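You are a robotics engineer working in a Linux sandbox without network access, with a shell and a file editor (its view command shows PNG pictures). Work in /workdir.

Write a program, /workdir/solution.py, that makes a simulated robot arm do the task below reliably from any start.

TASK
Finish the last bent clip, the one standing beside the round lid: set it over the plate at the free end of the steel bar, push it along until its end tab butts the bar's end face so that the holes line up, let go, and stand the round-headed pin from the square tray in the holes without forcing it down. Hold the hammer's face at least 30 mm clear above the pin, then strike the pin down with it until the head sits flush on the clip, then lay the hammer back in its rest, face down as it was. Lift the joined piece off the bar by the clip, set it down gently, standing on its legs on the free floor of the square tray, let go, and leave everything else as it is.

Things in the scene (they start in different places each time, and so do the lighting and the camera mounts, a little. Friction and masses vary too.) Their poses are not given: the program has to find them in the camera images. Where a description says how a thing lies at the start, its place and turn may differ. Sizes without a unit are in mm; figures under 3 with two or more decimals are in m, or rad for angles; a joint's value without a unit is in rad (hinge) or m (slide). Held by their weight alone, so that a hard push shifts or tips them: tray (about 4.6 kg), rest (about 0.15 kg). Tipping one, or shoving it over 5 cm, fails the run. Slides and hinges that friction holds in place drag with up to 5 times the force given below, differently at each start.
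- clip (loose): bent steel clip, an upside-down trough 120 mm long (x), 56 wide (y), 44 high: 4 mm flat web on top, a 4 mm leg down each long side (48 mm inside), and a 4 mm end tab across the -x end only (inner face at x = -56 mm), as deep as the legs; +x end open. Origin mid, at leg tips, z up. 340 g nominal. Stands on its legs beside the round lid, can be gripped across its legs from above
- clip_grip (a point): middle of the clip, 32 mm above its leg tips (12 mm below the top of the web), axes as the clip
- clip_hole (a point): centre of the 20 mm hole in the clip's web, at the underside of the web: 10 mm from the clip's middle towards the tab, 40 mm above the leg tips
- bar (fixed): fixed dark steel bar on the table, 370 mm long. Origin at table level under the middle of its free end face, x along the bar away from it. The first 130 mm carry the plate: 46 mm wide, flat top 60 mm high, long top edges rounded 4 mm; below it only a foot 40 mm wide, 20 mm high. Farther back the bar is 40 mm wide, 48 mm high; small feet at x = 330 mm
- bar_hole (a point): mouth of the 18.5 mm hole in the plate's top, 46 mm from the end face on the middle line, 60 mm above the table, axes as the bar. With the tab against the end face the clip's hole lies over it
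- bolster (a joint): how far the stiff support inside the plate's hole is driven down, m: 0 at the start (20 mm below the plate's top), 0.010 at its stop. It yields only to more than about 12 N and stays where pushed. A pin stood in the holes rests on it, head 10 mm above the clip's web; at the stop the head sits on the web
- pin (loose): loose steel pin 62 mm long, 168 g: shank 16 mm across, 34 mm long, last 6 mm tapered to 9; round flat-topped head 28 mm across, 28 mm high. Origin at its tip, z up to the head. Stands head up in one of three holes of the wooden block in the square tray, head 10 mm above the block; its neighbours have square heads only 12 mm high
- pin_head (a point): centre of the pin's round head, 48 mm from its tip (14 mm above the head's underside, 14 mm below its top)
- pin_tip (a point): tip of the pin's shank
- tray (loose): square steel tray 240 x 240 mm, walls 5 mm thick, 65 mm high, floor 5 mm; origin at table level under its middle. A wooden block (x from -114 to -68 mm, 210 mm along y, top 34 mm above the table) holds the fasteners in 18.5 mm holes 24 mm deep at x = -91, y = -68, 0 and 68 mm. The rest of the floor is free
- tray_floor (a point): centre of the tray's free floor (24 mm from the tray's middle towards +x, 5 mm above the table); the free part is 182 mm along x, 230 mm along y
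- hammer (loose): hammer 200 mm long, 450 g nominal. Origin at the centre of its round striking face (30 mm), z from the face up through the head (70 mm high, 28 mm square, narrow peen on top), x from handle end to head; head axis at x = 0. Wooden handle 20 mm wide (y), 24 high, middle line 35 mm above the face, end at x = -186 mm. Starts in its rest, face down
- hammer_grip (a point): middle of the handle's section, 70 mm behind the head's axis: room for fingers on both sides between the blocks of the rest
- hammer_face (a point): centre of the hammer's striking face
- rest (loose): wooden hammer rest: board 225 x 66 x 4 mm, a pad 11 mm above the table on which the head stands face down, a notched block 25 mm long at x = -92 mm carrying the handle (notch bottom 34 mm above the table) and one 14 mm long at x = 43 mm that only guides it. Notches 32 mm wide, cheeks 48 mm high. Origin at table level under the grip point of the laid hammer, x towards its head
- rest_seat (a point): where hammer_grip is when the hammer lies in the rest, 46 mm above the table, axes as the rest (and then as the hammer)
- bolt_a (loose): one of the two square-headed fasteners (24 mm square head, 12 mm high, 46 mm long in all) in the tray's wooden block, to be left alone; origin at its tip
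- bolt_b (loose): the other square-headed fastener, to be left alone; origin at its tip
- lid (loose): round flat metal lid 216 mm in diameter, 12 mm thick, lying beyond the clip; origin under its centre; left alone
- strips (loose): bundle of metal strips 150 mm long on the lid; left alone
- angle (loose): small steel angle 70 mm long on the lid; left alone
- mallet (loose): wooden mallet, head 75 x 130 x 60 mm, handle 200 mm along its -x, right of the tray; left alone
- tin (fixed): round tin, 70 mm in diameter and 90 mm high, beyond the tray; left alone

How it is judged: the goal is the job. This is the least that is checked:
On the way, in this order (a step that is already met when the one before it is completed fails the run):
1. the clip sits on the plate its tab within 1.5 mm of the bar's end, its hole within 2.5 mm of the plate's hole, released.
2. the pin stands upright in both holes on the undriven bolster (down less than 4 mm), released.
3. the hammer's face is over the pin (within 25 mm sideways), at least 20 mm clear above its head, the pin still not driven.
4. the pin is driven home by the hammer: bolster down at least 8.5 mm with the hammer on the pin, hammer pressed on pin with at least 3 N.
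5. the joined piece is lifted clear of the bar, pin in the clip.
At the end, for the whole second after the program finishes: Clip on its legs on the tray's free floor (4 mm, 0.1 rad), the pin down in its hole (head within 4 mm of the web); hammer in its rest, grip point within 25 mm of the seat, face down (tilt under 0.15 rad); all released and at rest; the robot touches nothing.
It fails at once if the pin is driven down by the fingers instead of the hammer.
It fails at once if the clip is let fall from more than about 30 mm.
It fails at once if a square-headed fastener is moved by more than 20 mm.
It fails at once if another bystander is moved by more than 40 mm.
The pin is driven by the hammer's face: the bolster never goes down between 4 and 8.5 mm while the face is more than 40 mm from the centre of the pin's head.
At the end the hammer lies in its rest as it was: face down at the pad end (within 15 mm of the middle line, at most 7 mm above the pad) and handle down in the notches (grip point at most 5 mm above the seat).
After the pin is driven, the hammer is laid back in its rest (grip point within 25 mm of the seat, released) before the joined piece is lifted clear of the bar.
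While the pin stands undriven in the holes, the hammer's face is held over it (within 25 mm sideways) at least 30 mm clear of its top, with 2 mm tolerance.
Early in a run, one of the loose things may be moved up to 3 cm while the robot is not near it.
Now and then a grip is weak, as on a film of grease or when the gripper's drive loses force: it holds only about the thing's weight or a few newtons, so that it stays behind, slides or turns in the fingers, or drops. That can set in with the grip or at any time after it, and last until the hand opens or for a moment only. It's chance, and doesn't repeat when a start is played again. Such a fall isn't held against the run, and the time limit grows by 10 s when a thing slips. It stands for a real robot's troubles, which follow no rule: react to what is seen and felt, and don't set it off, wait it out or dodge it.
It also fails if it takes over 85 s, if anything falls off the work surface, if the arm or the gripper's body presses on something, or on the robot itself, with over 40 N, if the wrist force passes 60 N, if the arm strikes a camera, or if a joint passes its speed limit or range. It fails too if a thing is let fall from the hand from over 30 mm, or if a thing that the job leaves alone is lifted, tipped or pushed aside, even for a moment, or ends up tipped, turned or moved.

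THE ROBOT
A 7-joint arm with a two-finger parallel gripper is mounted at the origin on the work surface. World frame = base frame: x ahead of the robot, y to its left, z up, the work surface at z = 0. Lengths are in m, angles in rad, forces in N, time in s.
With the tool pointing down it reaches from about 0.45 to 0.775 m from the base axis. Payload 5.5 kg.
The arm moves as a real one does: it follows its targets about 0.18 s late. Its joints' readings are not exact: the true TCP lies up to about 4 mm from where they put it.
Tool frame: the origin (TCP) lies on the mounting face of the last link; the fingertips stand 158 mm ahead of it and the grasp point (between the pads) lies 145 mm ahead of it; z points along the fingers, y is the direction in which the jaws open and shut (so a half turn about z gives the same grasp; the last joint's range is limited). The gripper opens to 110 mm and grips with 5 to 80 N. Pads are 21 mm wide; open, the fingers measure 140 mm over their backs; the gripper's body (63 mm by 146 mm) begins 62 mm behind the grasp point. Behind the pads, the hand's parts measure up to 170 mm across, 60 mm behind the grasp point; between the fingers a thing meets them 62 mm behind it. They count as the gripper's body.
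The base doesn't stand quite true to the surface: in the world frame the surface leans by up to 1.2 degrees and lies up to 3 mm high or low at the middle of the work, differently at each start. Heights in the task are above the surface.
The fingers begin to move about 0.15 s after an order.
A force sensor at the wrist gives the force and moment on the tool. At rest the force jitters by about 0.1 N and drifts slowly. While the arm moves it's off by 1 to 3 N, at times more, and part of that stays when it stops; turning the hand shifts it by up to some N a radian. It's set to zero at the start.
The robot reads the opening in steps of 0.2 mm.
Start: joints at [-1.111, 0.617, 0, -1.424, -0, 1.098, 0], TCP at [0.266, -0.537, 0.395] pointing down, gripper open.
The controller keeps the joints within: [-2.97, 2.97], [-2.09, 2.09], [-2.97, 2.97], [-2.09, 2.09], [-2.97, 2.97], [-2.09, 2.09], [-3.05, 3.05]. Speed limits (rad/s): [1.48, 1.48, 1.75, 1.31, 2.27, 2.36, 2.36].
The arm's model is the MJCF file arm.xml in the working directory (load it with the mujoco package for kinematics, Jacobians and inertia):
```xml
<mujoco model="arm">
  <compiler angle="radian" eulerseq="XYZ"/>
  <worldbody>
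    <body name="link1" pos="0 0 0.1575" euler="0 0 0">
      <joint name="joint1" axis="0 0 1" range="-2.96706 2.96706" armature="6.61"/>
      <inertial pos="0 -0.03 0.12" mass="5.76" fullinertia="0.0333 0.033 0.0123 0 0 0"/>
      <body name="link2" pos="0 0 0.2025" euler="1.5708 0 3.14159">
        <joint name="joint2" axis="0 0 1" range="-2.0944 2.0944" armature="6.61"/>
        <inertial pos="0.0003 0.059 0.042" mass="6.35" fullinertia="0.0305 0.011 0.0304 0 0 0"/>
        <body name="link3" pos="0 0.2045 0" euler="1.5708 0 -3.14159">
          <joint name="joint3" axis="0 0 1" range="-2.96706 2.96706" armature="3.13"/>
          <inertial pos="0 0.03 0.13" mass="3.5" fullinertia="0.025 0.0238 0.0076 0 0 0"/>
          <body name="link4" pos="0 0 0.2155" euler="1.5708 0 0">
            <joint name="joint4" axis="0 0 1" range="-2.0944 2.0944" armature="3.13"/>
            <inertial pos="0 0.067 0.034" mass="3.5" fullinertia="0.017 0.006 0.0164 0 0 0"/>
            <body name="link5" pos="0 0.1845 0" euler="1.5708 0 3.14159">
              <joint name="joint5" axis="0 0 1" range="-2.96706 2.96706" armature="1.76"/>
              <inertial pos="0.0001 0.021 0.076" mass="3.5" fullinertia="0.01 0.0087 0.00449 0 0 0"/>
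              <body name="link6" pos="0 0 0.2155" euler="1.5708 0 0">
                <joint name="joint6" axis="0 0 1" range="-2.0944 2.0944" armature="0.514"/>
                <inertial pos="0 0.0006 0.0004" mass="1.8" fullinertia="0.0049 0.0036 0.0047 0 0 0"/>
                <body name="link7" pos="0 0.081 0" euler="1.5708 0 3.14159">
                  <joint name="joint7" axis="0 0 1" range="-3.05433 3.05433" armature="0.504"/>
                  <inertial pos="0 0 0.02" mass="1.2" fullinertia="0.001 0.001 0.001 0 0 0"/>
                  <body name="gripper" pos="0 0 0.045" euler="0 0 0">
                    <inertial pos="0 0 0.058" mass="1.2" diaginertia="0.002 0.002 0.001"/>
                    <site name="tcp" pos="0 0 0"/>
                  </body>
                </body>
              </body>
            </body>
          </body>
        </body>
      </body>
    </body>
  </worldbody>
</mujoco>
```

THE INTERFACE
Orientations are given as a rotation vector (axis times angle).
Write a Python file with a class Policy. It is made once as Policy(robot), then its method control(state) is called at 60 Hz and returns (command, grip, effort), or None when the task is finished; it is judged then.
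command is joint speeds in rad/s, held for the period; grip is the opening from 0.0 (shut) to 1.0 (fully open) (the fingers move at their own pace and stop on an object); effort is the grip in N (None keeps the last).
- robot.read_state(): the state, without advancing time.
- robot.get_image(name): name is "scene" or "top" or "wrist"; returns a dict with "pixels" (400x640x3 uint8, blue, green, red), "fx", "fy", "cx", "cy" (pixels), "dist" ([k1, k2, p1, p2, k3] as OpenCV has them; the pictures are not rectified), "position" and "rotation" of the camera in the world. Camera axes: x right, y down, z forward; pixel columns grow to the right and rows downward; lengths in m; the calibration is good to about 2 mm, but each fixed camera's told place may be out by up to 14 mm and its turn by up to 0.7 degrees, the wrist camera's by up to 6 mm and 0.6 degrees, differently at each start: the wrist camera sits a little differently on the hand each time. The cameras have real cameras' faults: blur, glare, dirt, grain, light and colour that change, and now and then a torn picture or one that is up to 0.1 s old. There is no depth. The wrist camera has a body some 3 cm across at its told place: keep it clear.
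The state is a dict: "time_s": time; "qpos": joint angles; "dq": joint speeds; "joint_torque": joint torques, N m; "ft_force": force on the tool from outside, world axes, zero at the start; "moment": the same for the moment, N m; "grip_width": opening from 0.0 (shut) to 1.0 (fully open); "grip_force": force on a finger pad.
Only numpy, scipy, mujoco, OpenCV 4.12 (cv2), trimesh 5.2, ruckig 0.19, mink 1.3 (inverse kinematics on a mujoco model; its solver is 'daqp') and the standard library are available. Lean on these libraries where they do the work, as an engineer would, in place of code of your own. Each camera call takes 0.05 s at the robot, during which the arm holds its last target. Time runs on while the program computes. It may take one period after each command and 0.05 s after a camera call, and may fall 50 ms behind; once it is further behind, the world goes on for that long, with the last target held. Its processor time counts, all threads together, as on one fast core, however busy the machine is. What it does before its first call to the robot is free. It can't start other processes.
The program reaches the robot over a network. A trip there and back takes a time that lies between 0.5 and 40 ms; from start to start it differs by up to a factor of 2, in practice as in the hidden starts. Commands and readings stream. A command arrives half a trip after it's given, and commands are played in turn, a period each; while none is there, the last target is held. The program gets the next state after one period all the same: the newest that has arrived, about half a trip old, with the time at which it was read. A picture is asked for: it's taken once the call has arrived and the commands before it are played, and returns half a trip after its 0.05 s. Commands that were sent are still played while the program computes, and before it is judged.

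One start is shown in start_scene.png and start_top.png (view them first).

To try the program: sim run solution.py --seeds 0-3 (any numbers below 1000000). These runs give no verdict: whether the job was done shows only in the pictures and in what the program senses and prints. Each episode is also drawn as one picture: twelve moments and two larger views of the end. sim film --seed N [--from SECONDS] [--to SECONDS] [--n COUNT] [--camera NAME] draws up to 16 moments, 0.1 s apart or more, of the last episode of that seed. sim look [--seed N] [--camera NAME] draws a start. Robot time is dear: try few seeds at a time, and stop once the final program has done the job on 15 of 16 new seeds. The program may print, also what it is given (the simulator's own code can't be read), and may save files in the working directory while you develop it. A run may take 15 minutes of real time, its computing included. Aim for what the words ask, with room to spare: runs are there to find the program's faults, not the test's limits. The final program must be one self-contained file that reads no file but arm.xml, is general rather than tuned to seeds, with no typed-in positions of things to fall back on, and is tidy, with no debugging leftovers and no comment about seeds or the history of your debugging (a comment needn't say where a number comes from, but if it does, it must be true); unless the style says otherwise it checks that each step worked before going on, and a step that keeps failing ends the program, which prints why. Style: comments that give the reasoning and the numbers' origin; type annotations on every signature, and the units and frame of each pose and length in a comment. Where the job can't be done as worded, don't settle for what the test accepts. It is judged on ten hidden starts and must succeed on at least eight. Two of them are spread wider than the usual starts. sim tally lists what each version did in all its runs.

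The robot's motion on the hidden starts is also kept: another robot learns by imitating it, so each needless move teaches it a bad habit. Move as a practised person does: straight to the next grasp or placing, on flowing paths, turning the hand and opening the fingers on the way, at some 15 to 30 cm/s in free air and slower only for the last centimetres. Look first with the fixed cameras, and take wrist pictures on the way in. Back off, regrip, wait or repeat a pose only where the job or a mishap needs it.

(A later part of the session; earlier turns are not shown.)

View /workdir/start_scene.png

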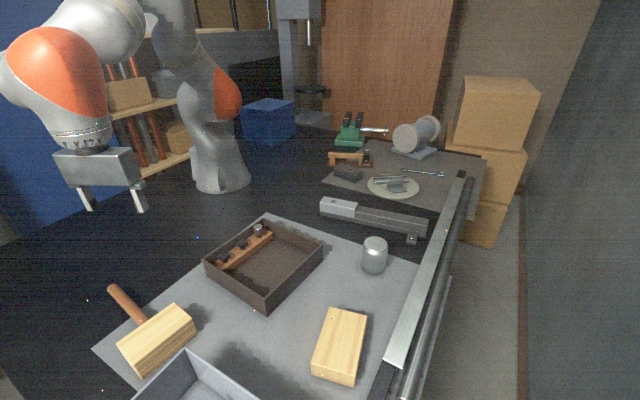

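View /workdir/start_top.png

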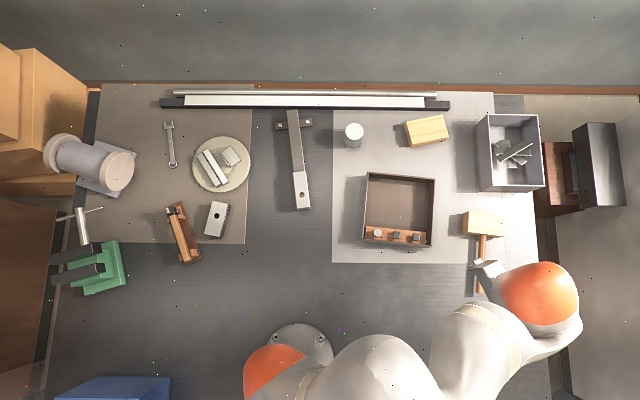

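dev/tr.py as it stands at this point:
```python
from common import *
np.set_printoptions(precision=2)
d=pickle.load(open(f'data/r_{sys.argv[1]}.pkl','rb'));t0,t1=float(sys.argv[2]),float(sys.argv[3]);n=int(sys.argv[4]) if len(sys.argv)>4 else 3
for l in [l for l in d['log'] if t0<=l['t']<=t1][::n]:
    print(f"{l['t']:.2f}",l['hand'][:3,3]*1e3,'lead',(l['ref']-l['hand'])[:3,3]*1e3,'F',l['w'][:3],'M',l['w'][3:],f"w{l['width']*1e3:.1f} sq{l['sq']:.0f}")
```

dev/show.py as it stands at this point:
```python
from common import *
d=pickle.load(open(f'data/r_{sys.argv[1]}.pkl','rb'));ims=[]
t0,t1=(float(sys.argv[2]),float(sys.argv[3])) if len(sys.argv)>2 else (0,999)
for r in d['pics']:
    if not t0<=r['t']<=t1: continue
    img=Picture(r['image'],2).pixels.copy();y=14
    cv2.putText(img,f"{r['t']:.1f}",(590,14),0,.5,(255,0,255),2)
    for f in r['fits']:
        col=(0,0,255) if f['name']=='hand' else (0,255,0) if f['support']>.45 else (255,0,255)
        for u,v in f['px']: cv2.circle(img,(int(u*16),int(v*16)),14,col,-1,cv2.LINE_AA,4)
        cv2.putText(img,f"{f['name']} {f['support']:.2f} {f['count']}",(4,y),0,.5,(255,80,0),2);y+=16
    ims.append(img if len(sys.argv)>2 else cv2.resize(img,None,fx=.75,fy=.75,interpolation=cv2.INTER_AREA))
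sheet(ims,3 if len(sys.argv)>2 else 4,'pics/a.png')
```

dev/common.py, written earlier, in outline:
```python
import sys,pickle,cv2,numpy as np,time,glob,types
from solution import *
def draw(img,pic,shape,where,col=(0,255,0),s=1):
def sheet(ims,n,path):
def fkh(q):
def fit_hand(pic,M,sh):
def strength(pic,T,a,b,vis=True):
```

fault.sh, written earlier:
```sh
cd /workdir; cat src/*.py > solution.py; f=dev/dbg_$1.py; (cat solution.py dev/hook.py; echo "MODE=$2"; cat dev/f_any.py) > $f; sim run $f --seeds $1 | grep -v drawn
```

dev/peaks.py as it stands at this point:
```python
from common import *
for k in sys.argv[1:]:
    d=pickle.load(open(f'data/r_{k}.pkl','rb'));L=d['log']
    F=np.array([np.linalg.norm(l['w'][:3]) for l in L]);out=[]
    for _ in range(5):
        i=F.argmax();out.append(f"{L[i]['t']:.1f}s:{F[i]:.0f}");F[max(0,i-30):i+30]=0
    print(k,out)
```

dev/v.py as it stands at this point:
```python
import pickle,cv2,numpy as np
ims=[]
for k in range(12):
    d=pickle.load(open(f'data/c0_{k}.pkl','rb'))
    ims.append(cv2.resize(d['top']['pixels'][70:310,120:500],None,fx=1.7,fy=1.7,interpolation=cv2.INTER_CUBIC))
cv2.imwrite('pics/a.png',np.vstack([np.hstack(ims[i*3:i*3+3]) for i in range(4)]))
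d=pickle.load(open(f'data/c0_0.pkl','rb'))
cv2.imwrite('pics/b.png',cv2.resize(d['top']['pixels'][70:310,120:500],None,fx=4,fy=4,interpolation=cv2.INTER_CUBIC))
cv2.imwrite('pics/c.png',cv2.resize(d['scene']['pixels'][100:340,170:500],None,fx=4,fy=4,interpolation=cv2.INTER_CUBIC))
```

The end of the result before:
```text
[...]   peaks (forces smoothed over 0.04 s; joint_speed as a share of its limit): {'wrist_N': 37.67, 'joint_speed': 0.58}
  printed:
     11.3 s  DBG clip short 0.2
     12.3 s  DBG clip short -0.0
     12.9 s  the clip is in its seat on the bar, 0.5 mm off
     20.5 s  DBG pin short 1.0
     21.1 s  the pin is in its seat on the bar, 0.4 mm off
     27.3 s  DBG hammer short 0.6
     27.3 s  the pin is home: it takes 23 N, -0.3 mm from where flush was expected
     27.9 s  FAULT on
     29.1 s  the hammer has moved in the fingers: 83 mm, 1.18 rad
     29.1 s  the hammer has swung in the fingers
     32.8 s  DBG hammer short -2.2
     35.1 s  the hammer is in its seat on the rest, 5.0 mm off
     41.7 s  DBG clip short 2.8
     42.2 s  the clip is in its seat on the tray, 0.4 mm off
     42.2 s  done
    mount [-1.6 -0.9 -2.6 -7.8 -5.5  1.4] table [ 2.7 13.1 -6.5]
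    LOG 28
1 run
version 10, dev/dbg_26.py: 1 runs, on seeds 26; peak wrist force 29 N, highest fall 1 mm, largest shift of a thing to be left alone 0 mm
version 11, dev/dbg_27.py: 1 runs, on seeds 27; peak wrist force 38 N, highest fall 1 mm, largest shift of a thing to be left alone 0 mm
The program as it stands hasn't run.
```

```bash
cd /workdir && python dev/peaks.py 27 28; bash dev/fault.sh 28 "('grease','hammer','s.arm.lead>0',99)"; bash dev/fault.sh 29 "('open','clip','s.height(s.hand)>.125',0.3)"; sim tally | tail -3
```

```text
27 ['36.7s:31', '9.8s:18', '47.6s:12', '40.1s:9', '38.6s:9']
28 ['29.4s:91', '27.5s:27', '24.2s:16', '28.2s:13', '11.4s:13']
seed 28: stopped at 32.00 s: the force at the wrist passed 60 N (32.0 s, 0.68 s of it while the program computed)
  peaks (forces smoothed over 0.04 s; joint_speed as a share of its limit): {'wrist_N': 61.98, 'joint_speed': 0.54}
  printed:
     10.7 s  DBG clip short 0.3
     11.7 s  DBG clip short -0.1
     12.3 s  the clip is in its seat on the bar, 0.3 mm off
     17.9 s  DBG pin short -0.4
     18.5 s  the pin is in its seat on the bar, 0.4 mm off
     24.6 s  FAULT on
     26.7 s  DBG hammer short -7.0
     26.7 s  the hammer has moved in the fingers: 86 mm, 1.20 rad
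     26.7 s  the pin is not home: 13.1 mm to go at 15 N
     30.3 s  DBG hammer short 6.7
1 run
seed 29: ran (15.94 s, 0.75 s of it while the program computed)
  peaks (forces smoothed over 0.04 s; joint_speed as a share of its limit): {'wrist_N': 28.68, 'joint_speed': 0.56}
  printed:
      6.9 s  FAULT on
      7.0 s  the grip on the clip is weak (0 N): squeezing harder
      7.4 s  the clip has slipped out of the fingers
     10.3 s  the clip has slipped out of the fingers
     12.7 s  the fingers closed to 60 mm, which is not the clip
     13.5 s  the fingers closed to 60 mm, which is not the clip
     14.2 s  the fingers closed to 61 mm, which is not the clip
     14.2 s  giving up: the step with the clip keeps failing
    mount [ 0.8 -4.   0.9  3.5  0.1  8.8] table [-0.6 -5.5 -4.4]
    LOG 29
1 run
version 12, dev/dbg_28.py: 1 runs, on seeds 28; peak wrist force 62 N, highest fall 0 mm, largest shift of a thing to be left alone 0 mm
version 13, dev/dbg_29.py: 1 runs, on seeds 29; peak wrist force 29 N, highest fall 79 mm, largest shift of a thing to be left alone 0 mm
The program as it stands hasn't run.
```

```bash
cd /workdir && python dev/tr.py 28 27.6 30 4 | cut -c1-135; sim film --seed 28 --from 24.4 --to 32 --n 16 --camera wrist;  python dev/show.py 29 6.5 15; python dev/tr.py 29 6.8 10.5 6 | cut -c1-135
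```

View /workdir/pics/a.png

```text
27.61 [486.37 105.6  130.3 ] lead [-0.27 -0.06  8.52] F [ 0.92  1.96 -2.79] M [ 0.05 -0.14 -0.  ] w19.5 sq80
27.68 [485.9  105.5  131.94] lead [ 0.2   0.04 15.2 ] F [-0.11  1.93 -6.74] M [ 0.05  0.24 -0.01] w19.5 sq80
27.74 [485.82 105.49 135.91] lead [ 0.37  0.57 20.35] F [-0.28  2.18 -6.82] M [ 0.04  0.22 -0.01] w19.5 sq80
27.81 [485.86 105.54 142.03] lead [ 0.73  3.03 22.47] F [-0.53  1.38 -6.  ] M [ 0.02  0.21 -0.01] w19.5 sq80
27.88 [486.03 106.02 149.5 ] lead [ 2.07  8.46 20.71] F [ 1.48  1.35 -4.48] M [-0.02  0.21 -0.01] w19.5 sq80
27.94 [486.51 107.79 157.14] lead [ 4.4  16.35 15.38] F [-0.35  0.19 -3.46] M [-0.2   0.12 -0.07] w19.9 sq80
28.01 [487.69 111.85 163.59] lead [ 5.86 25.52  8.79] F [-0.11  0.32 -2.61] M [-0.16  0.06 -0.04] w19.9 sq80
28.07 [489.65 118.89 167.88] lead [ 4.89 34.57  3.55] F [ 0.7  -0.62 -3.69] M [-0.16 -0.08 -0.03] w19.9 sq80
28.14 [491.77 129.11 169.99] lead [ 2.49 41.93  1.17] F [ 0.07  0.03 -5.93] M [-0.14 -0.04 -0.02] w19.9 sq80
28.21 [492.94 142.25 170.57] lead [ 0.53 46.83  0.67] F [ 2.7   0.73 -5.87] M [-0.06 -0.3  -0.02] w19.5 sq80
28.27 [493.91 157.65 170.9 ] lead [-1.86 49.59  0.34] F [ 0.46 -0.21 -4.65] M [-0.06 -0.01 -0.01] w19.5 sq80
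28.34 [493.89 174.38 171.02] lead [-3.94 51.12  0.22] F [ 0.77  1.6  -4.87] M [-0.02  0.   -0.01] w19.5 sq80
28.41 [493.13 191.86 171.06] lead [-5.95 51.99  0.18] F [-0.31  0.72 -3.83] M [-0.    0.   -0.01] w19.5 sq80
28.48 [491.68 209.76 171.08] lead [-7.94 52.5   0.16] F [-0.46  1.31 -5.93] M [ 0.01  0.   -0.01] w19.5 sq80
28.54 [489.53 227.91 171.09] lead [-9.93 52.79  0.15] F [ 1.61  1.67 -4.32] M [ 0.02  0.01 -0.01] w19.5 sq80
28.61 [486.69 246.2  171.09] lead [-11.93  52.95   0.15] F [ 1.29  1.23 -4.1 ] M [ 0.02  0.01 -0.01] w19.5 sq80
28.68 [483.17 264.58 171.1 ] lead [-13.94  52.99   0.14] F [ 0.21  1.89 -5.2 ] M [ 0.02  0.01 -0.02] w19.5 sq80
28.74 [478.95 283.01 171.09] lead [-15.95  52.95   0.11] F [-0.54  1.45 -5.92] M [ 0.03 -0.   -0.01] w19.5 sq80
28.81 [474.03 301.44 171.09] lead [-17.96  52.81  -0.78] F [-0.65  1.53 -4.97] M [ 0.03  0.01 -0.01] w19.5 sq80
28.88 [468.42 319.87 170.99] lead [-19.46  51.95  -4.05] F [-0.02  2.31 -4.78] M [ 0.03  0.   -0.01] w19.5 sq80
28.94 [462.18 338.19 170.26] lead [-19.32  49.2  -10.15] F [-0.42  2.22 -3.46] M [ 0.06  0.02 -0.01] w19.5 sq80
29.01 [455.61 356.01 167.95] lead [-16.84  44.14 -17.35] F [-0.67  2.44 -3.22] M [ 0.11  0.06 -0.  ] w19.5 sq80
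29.07 [449.42 372.54 163.32] lead [-12.54  37.44 -23.32] F [-0.65  3.41 -3.1 ] M [ 0.15  0.11 -0.  ] w19.5 sq80
29.21 [440.62 398.33 148.3 ] lead [ -4.15  17.7  -18.85] F [-1.8   6.12 -8.08] M [0.34 0.15 0.  ] w19.5 sq80
29.27 [438.5  405.55 142.  ] lead [ -1.95  11.91 -21.85] F [ 0.21  3.18 -3.57] M [ 0.12  0.11 -0.01] w19.5 sq80
29.34 [437.53 410.87 135.  ] lead [ -0.9    4.79 -21.31] F [-0.44  3.81 -5.42] M [ 0.18  0.07 -0.  ] w19.5 sq80
29.41 [436.94 413.94 127.26] lead [ -0.28  -0.86 -16.49] F [-12.82   0.97  38.37] M [-0.43  2.33 -0.13] w19.5 sq80
29.48 [436.75 415.05 120.99] lead [-0.07 -3.13 -9.58] F [ 1.65  3.21 -6.34] M [ 0.42 -0.14  0.02] w19.5 sq80
29.54 [436.57 413.76 115.7 ] lead [ 0.11 -1.88 -0.11] F [ 0.09  1.68 -7.19] M [ 0.09  0.06 -0.  ] w19.5 sq80
29.61 [436.46 412.78 113.77] lead [ 0.22 -0.9   9.57] F [-0.41  1.73 -7.09] M [0.07 0.05 0.  ] w19.5 sq80
29.68 [436.42 412.19 115.16] lead [ 0.25 -0.31 19.21] F [-0.5   1.92 -7.54] M [ 0.08  0.05 -0.  ] w19.5 sq80
29.74 [436.43 411.93 119.92] lead [ 0.25 -0.05 27.36] F [-0.14  1.91 -7.45] M [ 0.08  0.05 -0.  ] w19.5 sq80
29.81 [436.48 411.84 127.88] lead [ 0.19  0.05 32.74] F [-0.65  1.23 -7.3 ] M [ 0.03  0.05 -0.01] w19.5 sq80
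29.88 [436.57 411.85 138.28] lead [ 0.11  0.04 35.43] F [-0.38  2.5  -6.36] M [ 0.03  0.05 -0.01] w19.5 sq80
29.94 [436.66 411.9  150.12] lead [ 0.7   0.05 35.08] F [ 0.47  2.42 -7.01] M [ 0.03  0.05 -0.  ] w19.5 sq80
picture: /workdir/pics/part_2_28.png
6.80 [435.91 130.61 119.19] lead [  8.16 -15.7    8.22] F [-4.38 -3.59 -2.68] M [ 0.09  0.   -0.09] w55.9 sq14
6.90 [440.05 122.82 124.41] lead [  7.13 -14.57   3.17] F [-4.05 -3.03 -2.95] M [ 0.04 -0.02 -0.1 ] w55.9 sq14
7.00 [443.79 115.32 126.41] lead [  6.96 -13.83   1.23] F [-4.23 -3.4  -2.74] M [ 0.02 -0.03 -0.1 ] w55.9 sq14
7.10 [447.3  108.44 127.22] lead [  7.19 -14.73   0.49] F [-4.67 -2.95  0.34] M [ 0.04 -0.03 -0.11] w58.2 sq0
7.20 [450.92 101.23 127.53] lead [  7.18 -15.41   0.25] F [-4.31 -2.73 -0.02] M [ 0.04 -0.04 -0.1 ] w58.9 sq0
7.30 [454.57  93.61 127.67] lead [  7.01 -15.77   0.17] F [-5.89 -1.79 -0.5 ] M [ 0.03 -0.04 -0.1 ] w58.9 sq0
7.40 [458.15  85.78 127.77] lead [  6.76 -16.03   0.14] F [-4.32 -0.67  1.05] M [ 0.02 -0.04 -0.09] w49.9 sq0
7.50 [461.61  77.82 127.84] lead [  6.05 -15.07   0.07] F [-5.38 -2.43  0.79] M [ 0.02 -0.05 -0.09] w14.1 sq0
7.60 [464.81  70.07 127.89] lead [  4.3  -11.06   0.02] F [-5.   -1.99 -0.16] M [-0.01 -0.05 -0.09] w8.4 sq0
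7.70 [467.22  63.92 127.9 ] lead [ 2.15 -5.5   0.01] F [-6.16 -3.64  0.26] M [-0.03 -0.06 -0.09] w42.2 sq0
7.87 [468.98  59.41 127.91] lead [ 0.49 -1.1   0.28] F [-4.95 -0.86 -0.08] M [-0.01 -0.04 -0.08] w71.9 sq0
7.97 [469.26  58.71 127.98] lead [ 2.76 -2.65  4.21] F [-5.37 -1.09 -0.43] M [ 0.01 -0.04 -0.08] w72.8 sq0
8.07 [470.13  57.77 129.37] lead [ 7.08 -8.61 12.37] F [-5.16  0.36 -0.8 ] M [ 0.05  0.   -0.07] w73.1 sq0
8.17 [473.15  54.38 134.46] lead [  8.91 -14.29  17.51] F [-5.   -0.45 -0.98] M [ 0.07 -0.02 -0.07] w73.1 sq0
8.27 [477.57  47.88 142.76] lead [  9.04 -15.5   14.83] F [-5.23 -1.4   0.19] M [ 0.02 -0.04 -0.06] w73.1 sq0
8.37 [482.26  40.17 150.82] lead [  8.12 -14.63   7.51] F [-5.14 -1.14  1.59] M [-0.01 -0.04 -0.06] w73.1 sq0
8.47 [486.54  32.73 155.52] lead [  8.26 -14.9    3.  ] F [-3.92 -0.34  0.39] M [ 0.   -0.04 -0.05] w73.1 sq0
8.57 [490.68  25.42 157.45] lead [  8.48 -15.72   1.16] F [-5.71  1.56  0.06] M [ 0.01 -0.03 -0.05] w73.1 sq0
8.73 [497.77  12.46 158.3 ] lead [  5.62 -11.03  -1.23] F [-1.97 -0.62 -0.43] M [-0.05 -0.05 -0.06] w73.1 sq0
8.83 [500.79   6.64 157.93] lead [  7.06 -14.07  -8.71] F [-3.77  0.72  1.48] M [ 0.03 -0.01 -0.03] w73.1 sq0
8.93 [504.23   0.17 154.8 ] lead [  7.91 -14.68 -19.85] F [-2.76  1.52  1.04] M [ 0.02 -0.01 -0.03] w73.1 sq0
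9.03 [508.31  -7.31 146.32] lead [  5.67  -9.13 -27.36] F [-2.78 -0.06  1.05] M [-0.04 -0.03 -0.03] w73.1 sq0
9.20 [512.92 -14.64 123.76] lead [  1.08  -1.82 -20.54] F [-2.36  1.26 -2.03] M [-0.04 -0.04 -0.02] w73.1 sq0
9.30 [513.62 -15.85 112.89] lead [  0.36  -0.61 -24.6 ] F [-2.86  1.01  0.35] M [-0.02 -0.02 -0.02] w73.1 sq0
9.40 [514.04 -16.27 101.31] lead [ -0.06  -0.19 -28.71] F [-3.65  0.85 -0.04] M [-0.01 -0.02 -0.02] w73.1 sq0
9.50 [514.16 -16.41  87.34] lead [ -0.18  -0.06 -26.7 ] F [-2.98  0.72 -0.11] M [-0.01 -0.01 -0.03] w73.1 sq0
9.60 [514.11 -16.44  73.42] lead [ -0.12  -0.02 -18.42] F [-1.18  1.04 -1.02] M [-0.   -0.01 -0.02] w73.1 sq0
9.70 [513.99 -16.45  63.05] lead [ -0.01  -0.01 -11.76] F [-2.84  1.01 -0.64] M [-0.01 -0.01 -0.02] w73.1 sq0
9.80 [513.96 -16.46  56.51] lead [ 0.02 -0.01 -8.14] F [-2.64  1.47 -0.28] M [-0.   -0.01 -0.02] w73.1 sq0
9.90 [513.95 -16.45  51.98] lead [ 0.03 -0.01 -3.84] F [-2.78  1.5   0.05] M [-0.01 -0.02 -0.03] w73.1 sq0
10.00 [513.94 -16.46  49.53] lead [ 0.05 -0.   -1.4 ] F [-2.89  1.16 -0.51] M [-0.01 -0.01 -0.02] w73.1 sq0
10.10 [513.96 -16.45  48.61] lead [ 0.03 -0.01 -0.47] F [-2.8   1.   -0.01] M [-0.01 -0.02 -0.02] w73.1 sq0
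10.20 [514.   -16.04  48.3 ] lead [-0.02 -0.43 -0.13] F [-0.63 32.61  0.15] M [ 5.42 -0.29 -0.08] w53.1 sq14
10.30 [514.12 -14.6   48.25] lead [-0.01 -0.14  0.  ] F [-1.27 29.47  1.74] M [ 5.22 -0.25 -0.1 ] w50.3 sq14
10.40 [514.15 -13.99  48.26] lead [-0.04 -0.74 -0.01] F [-0.57 28.84 -2.43] M [ 5.1  -0.42 -0.13] w49.4 sq14
10.50 [514.1  -14.75  48.26] lead [ 0.01  0.02 -0.01] F [-2.76  0.07  0.07] M [-0.06 -0.   -0.02] w62.4 sq0
```

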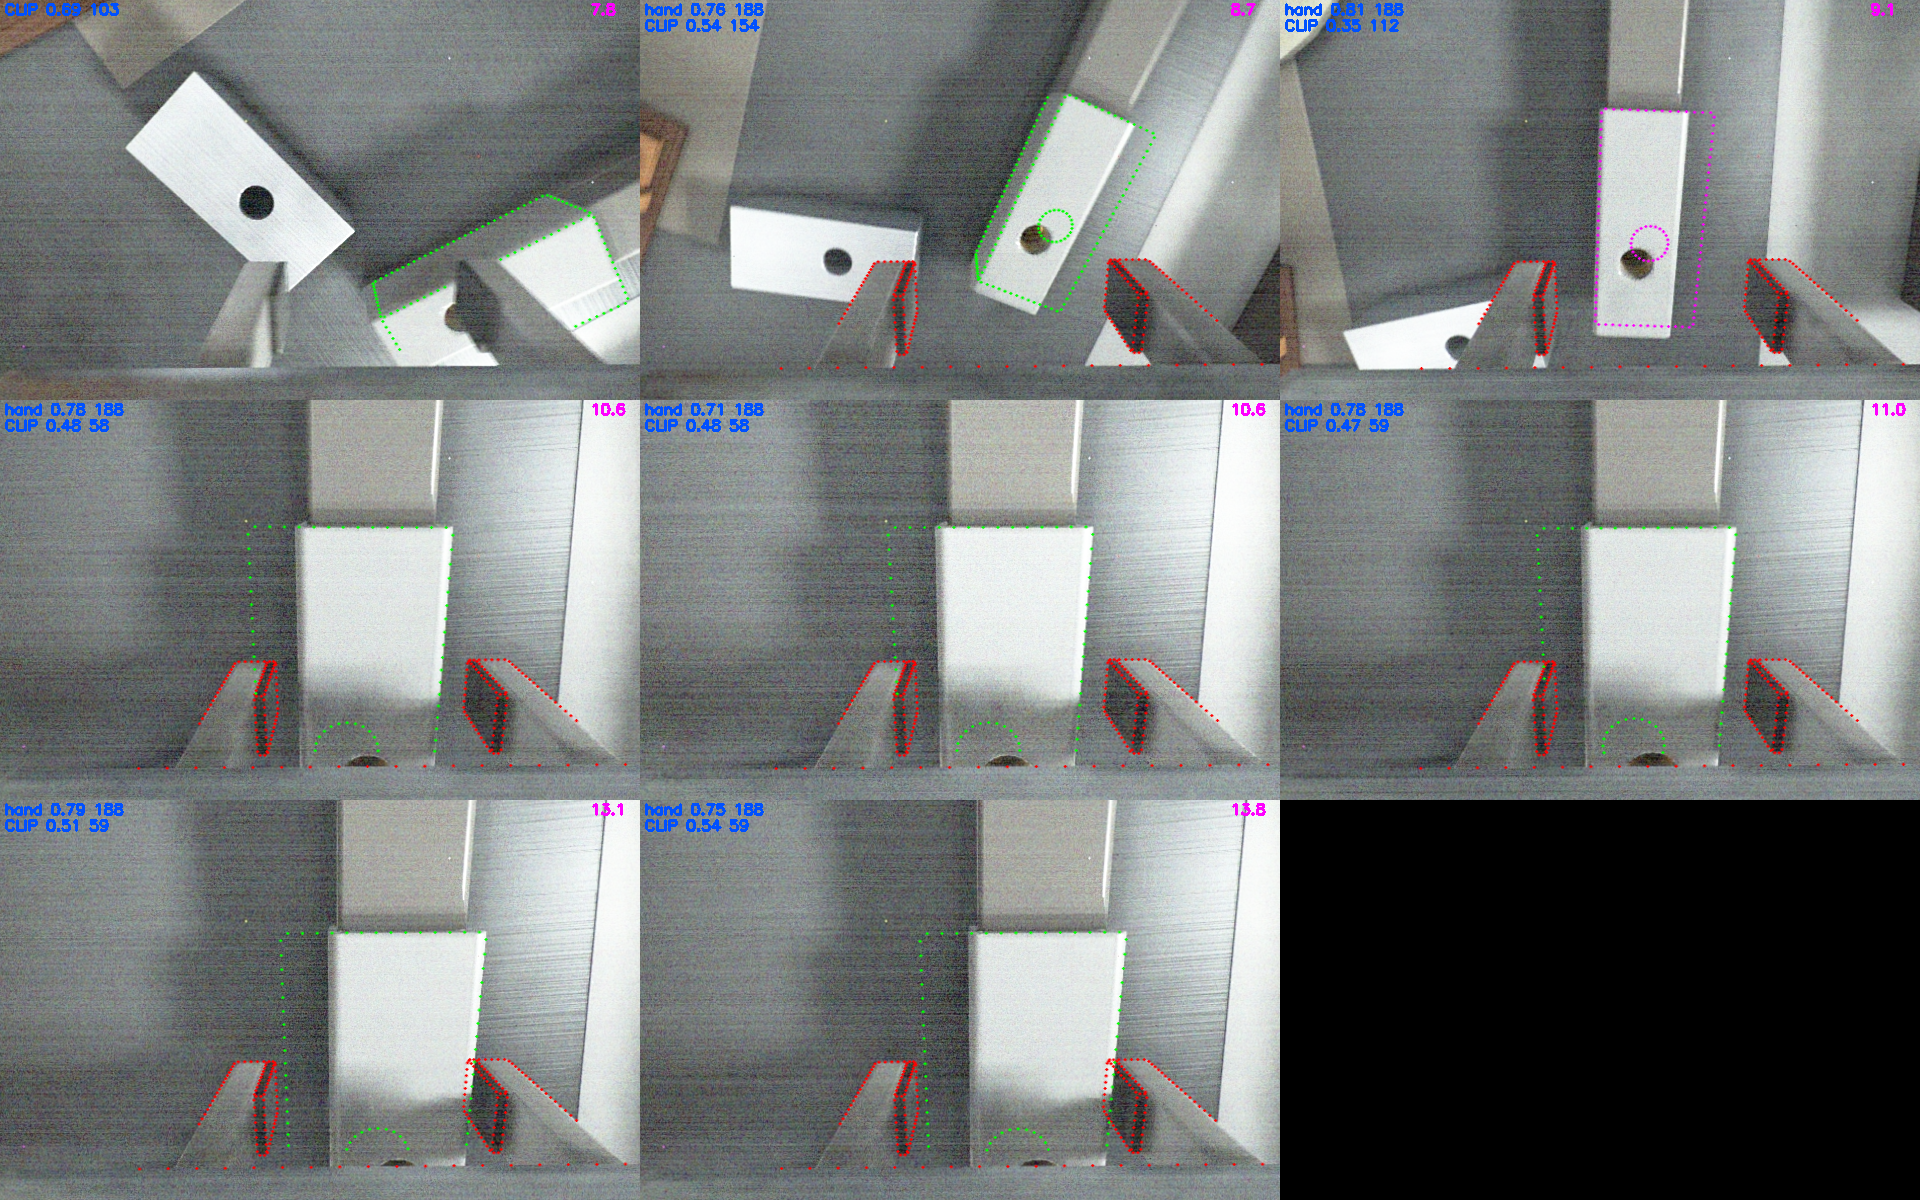

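View /workdir/pics/part_2_28.png

```bash
cd /workdir && cat > dev/t_mom.py <<'E'
from common import *
ims=[]
for k in sys.argv[1:]:
    d=pickle.load(open(f'data/r_{k}.pkl','rb'));L=d['log']
    i0=[i for i,l in enumerate(L) if l['held']=='hammer'][0]; L=L[i0-60:i0+700]
    t=np.array([l['t'] for l in L]);t-=t[0]
    M=np.array([l['hand'][:3,:3].T@(l['w'][3:]+np.cross(l['hand'][:3,2]*0.145,l['w'][:3])) for l in L]);F=np.array([l['hand'][:3,:3].T@l['w'][:3] for l in L])
    M0=np.array([l['hand'][:3,:3].T@l['w'][3:] for l in L])
    z=np.array([l['hand'][2,3] for l in L])
    sm=lambda y:np.convolve(y,np.ones(12)/12)[:len(y)]
    im=np.full((200,900,3),255,np.uint8)
    for y in (50,100,150): cv2.line(im,(0,y),(900,y),(220,220,220))
    for y,sc,c in ((sm(M[:,1]),500,(0,0,255)),(sm(M0[:,1]),500,(0,160,0)),(z,700,(255,0,0)),(sm(F[:,2]),5,(150,150,150))):
        cv2.polylines(im,[np.c_[t*70,150-y*sc].astype(np.int32)],False,c,1,cv2.LINE_AA)
    cv2.putText(im,k,(5,15),0,.5,(0,0,0));ims.append(im)
sheet(ims,2,'pics/b.png')
E
python dev/t_mom.py 19 20 21 22 23 24 25 28
```

View /workdir/pics/b.png

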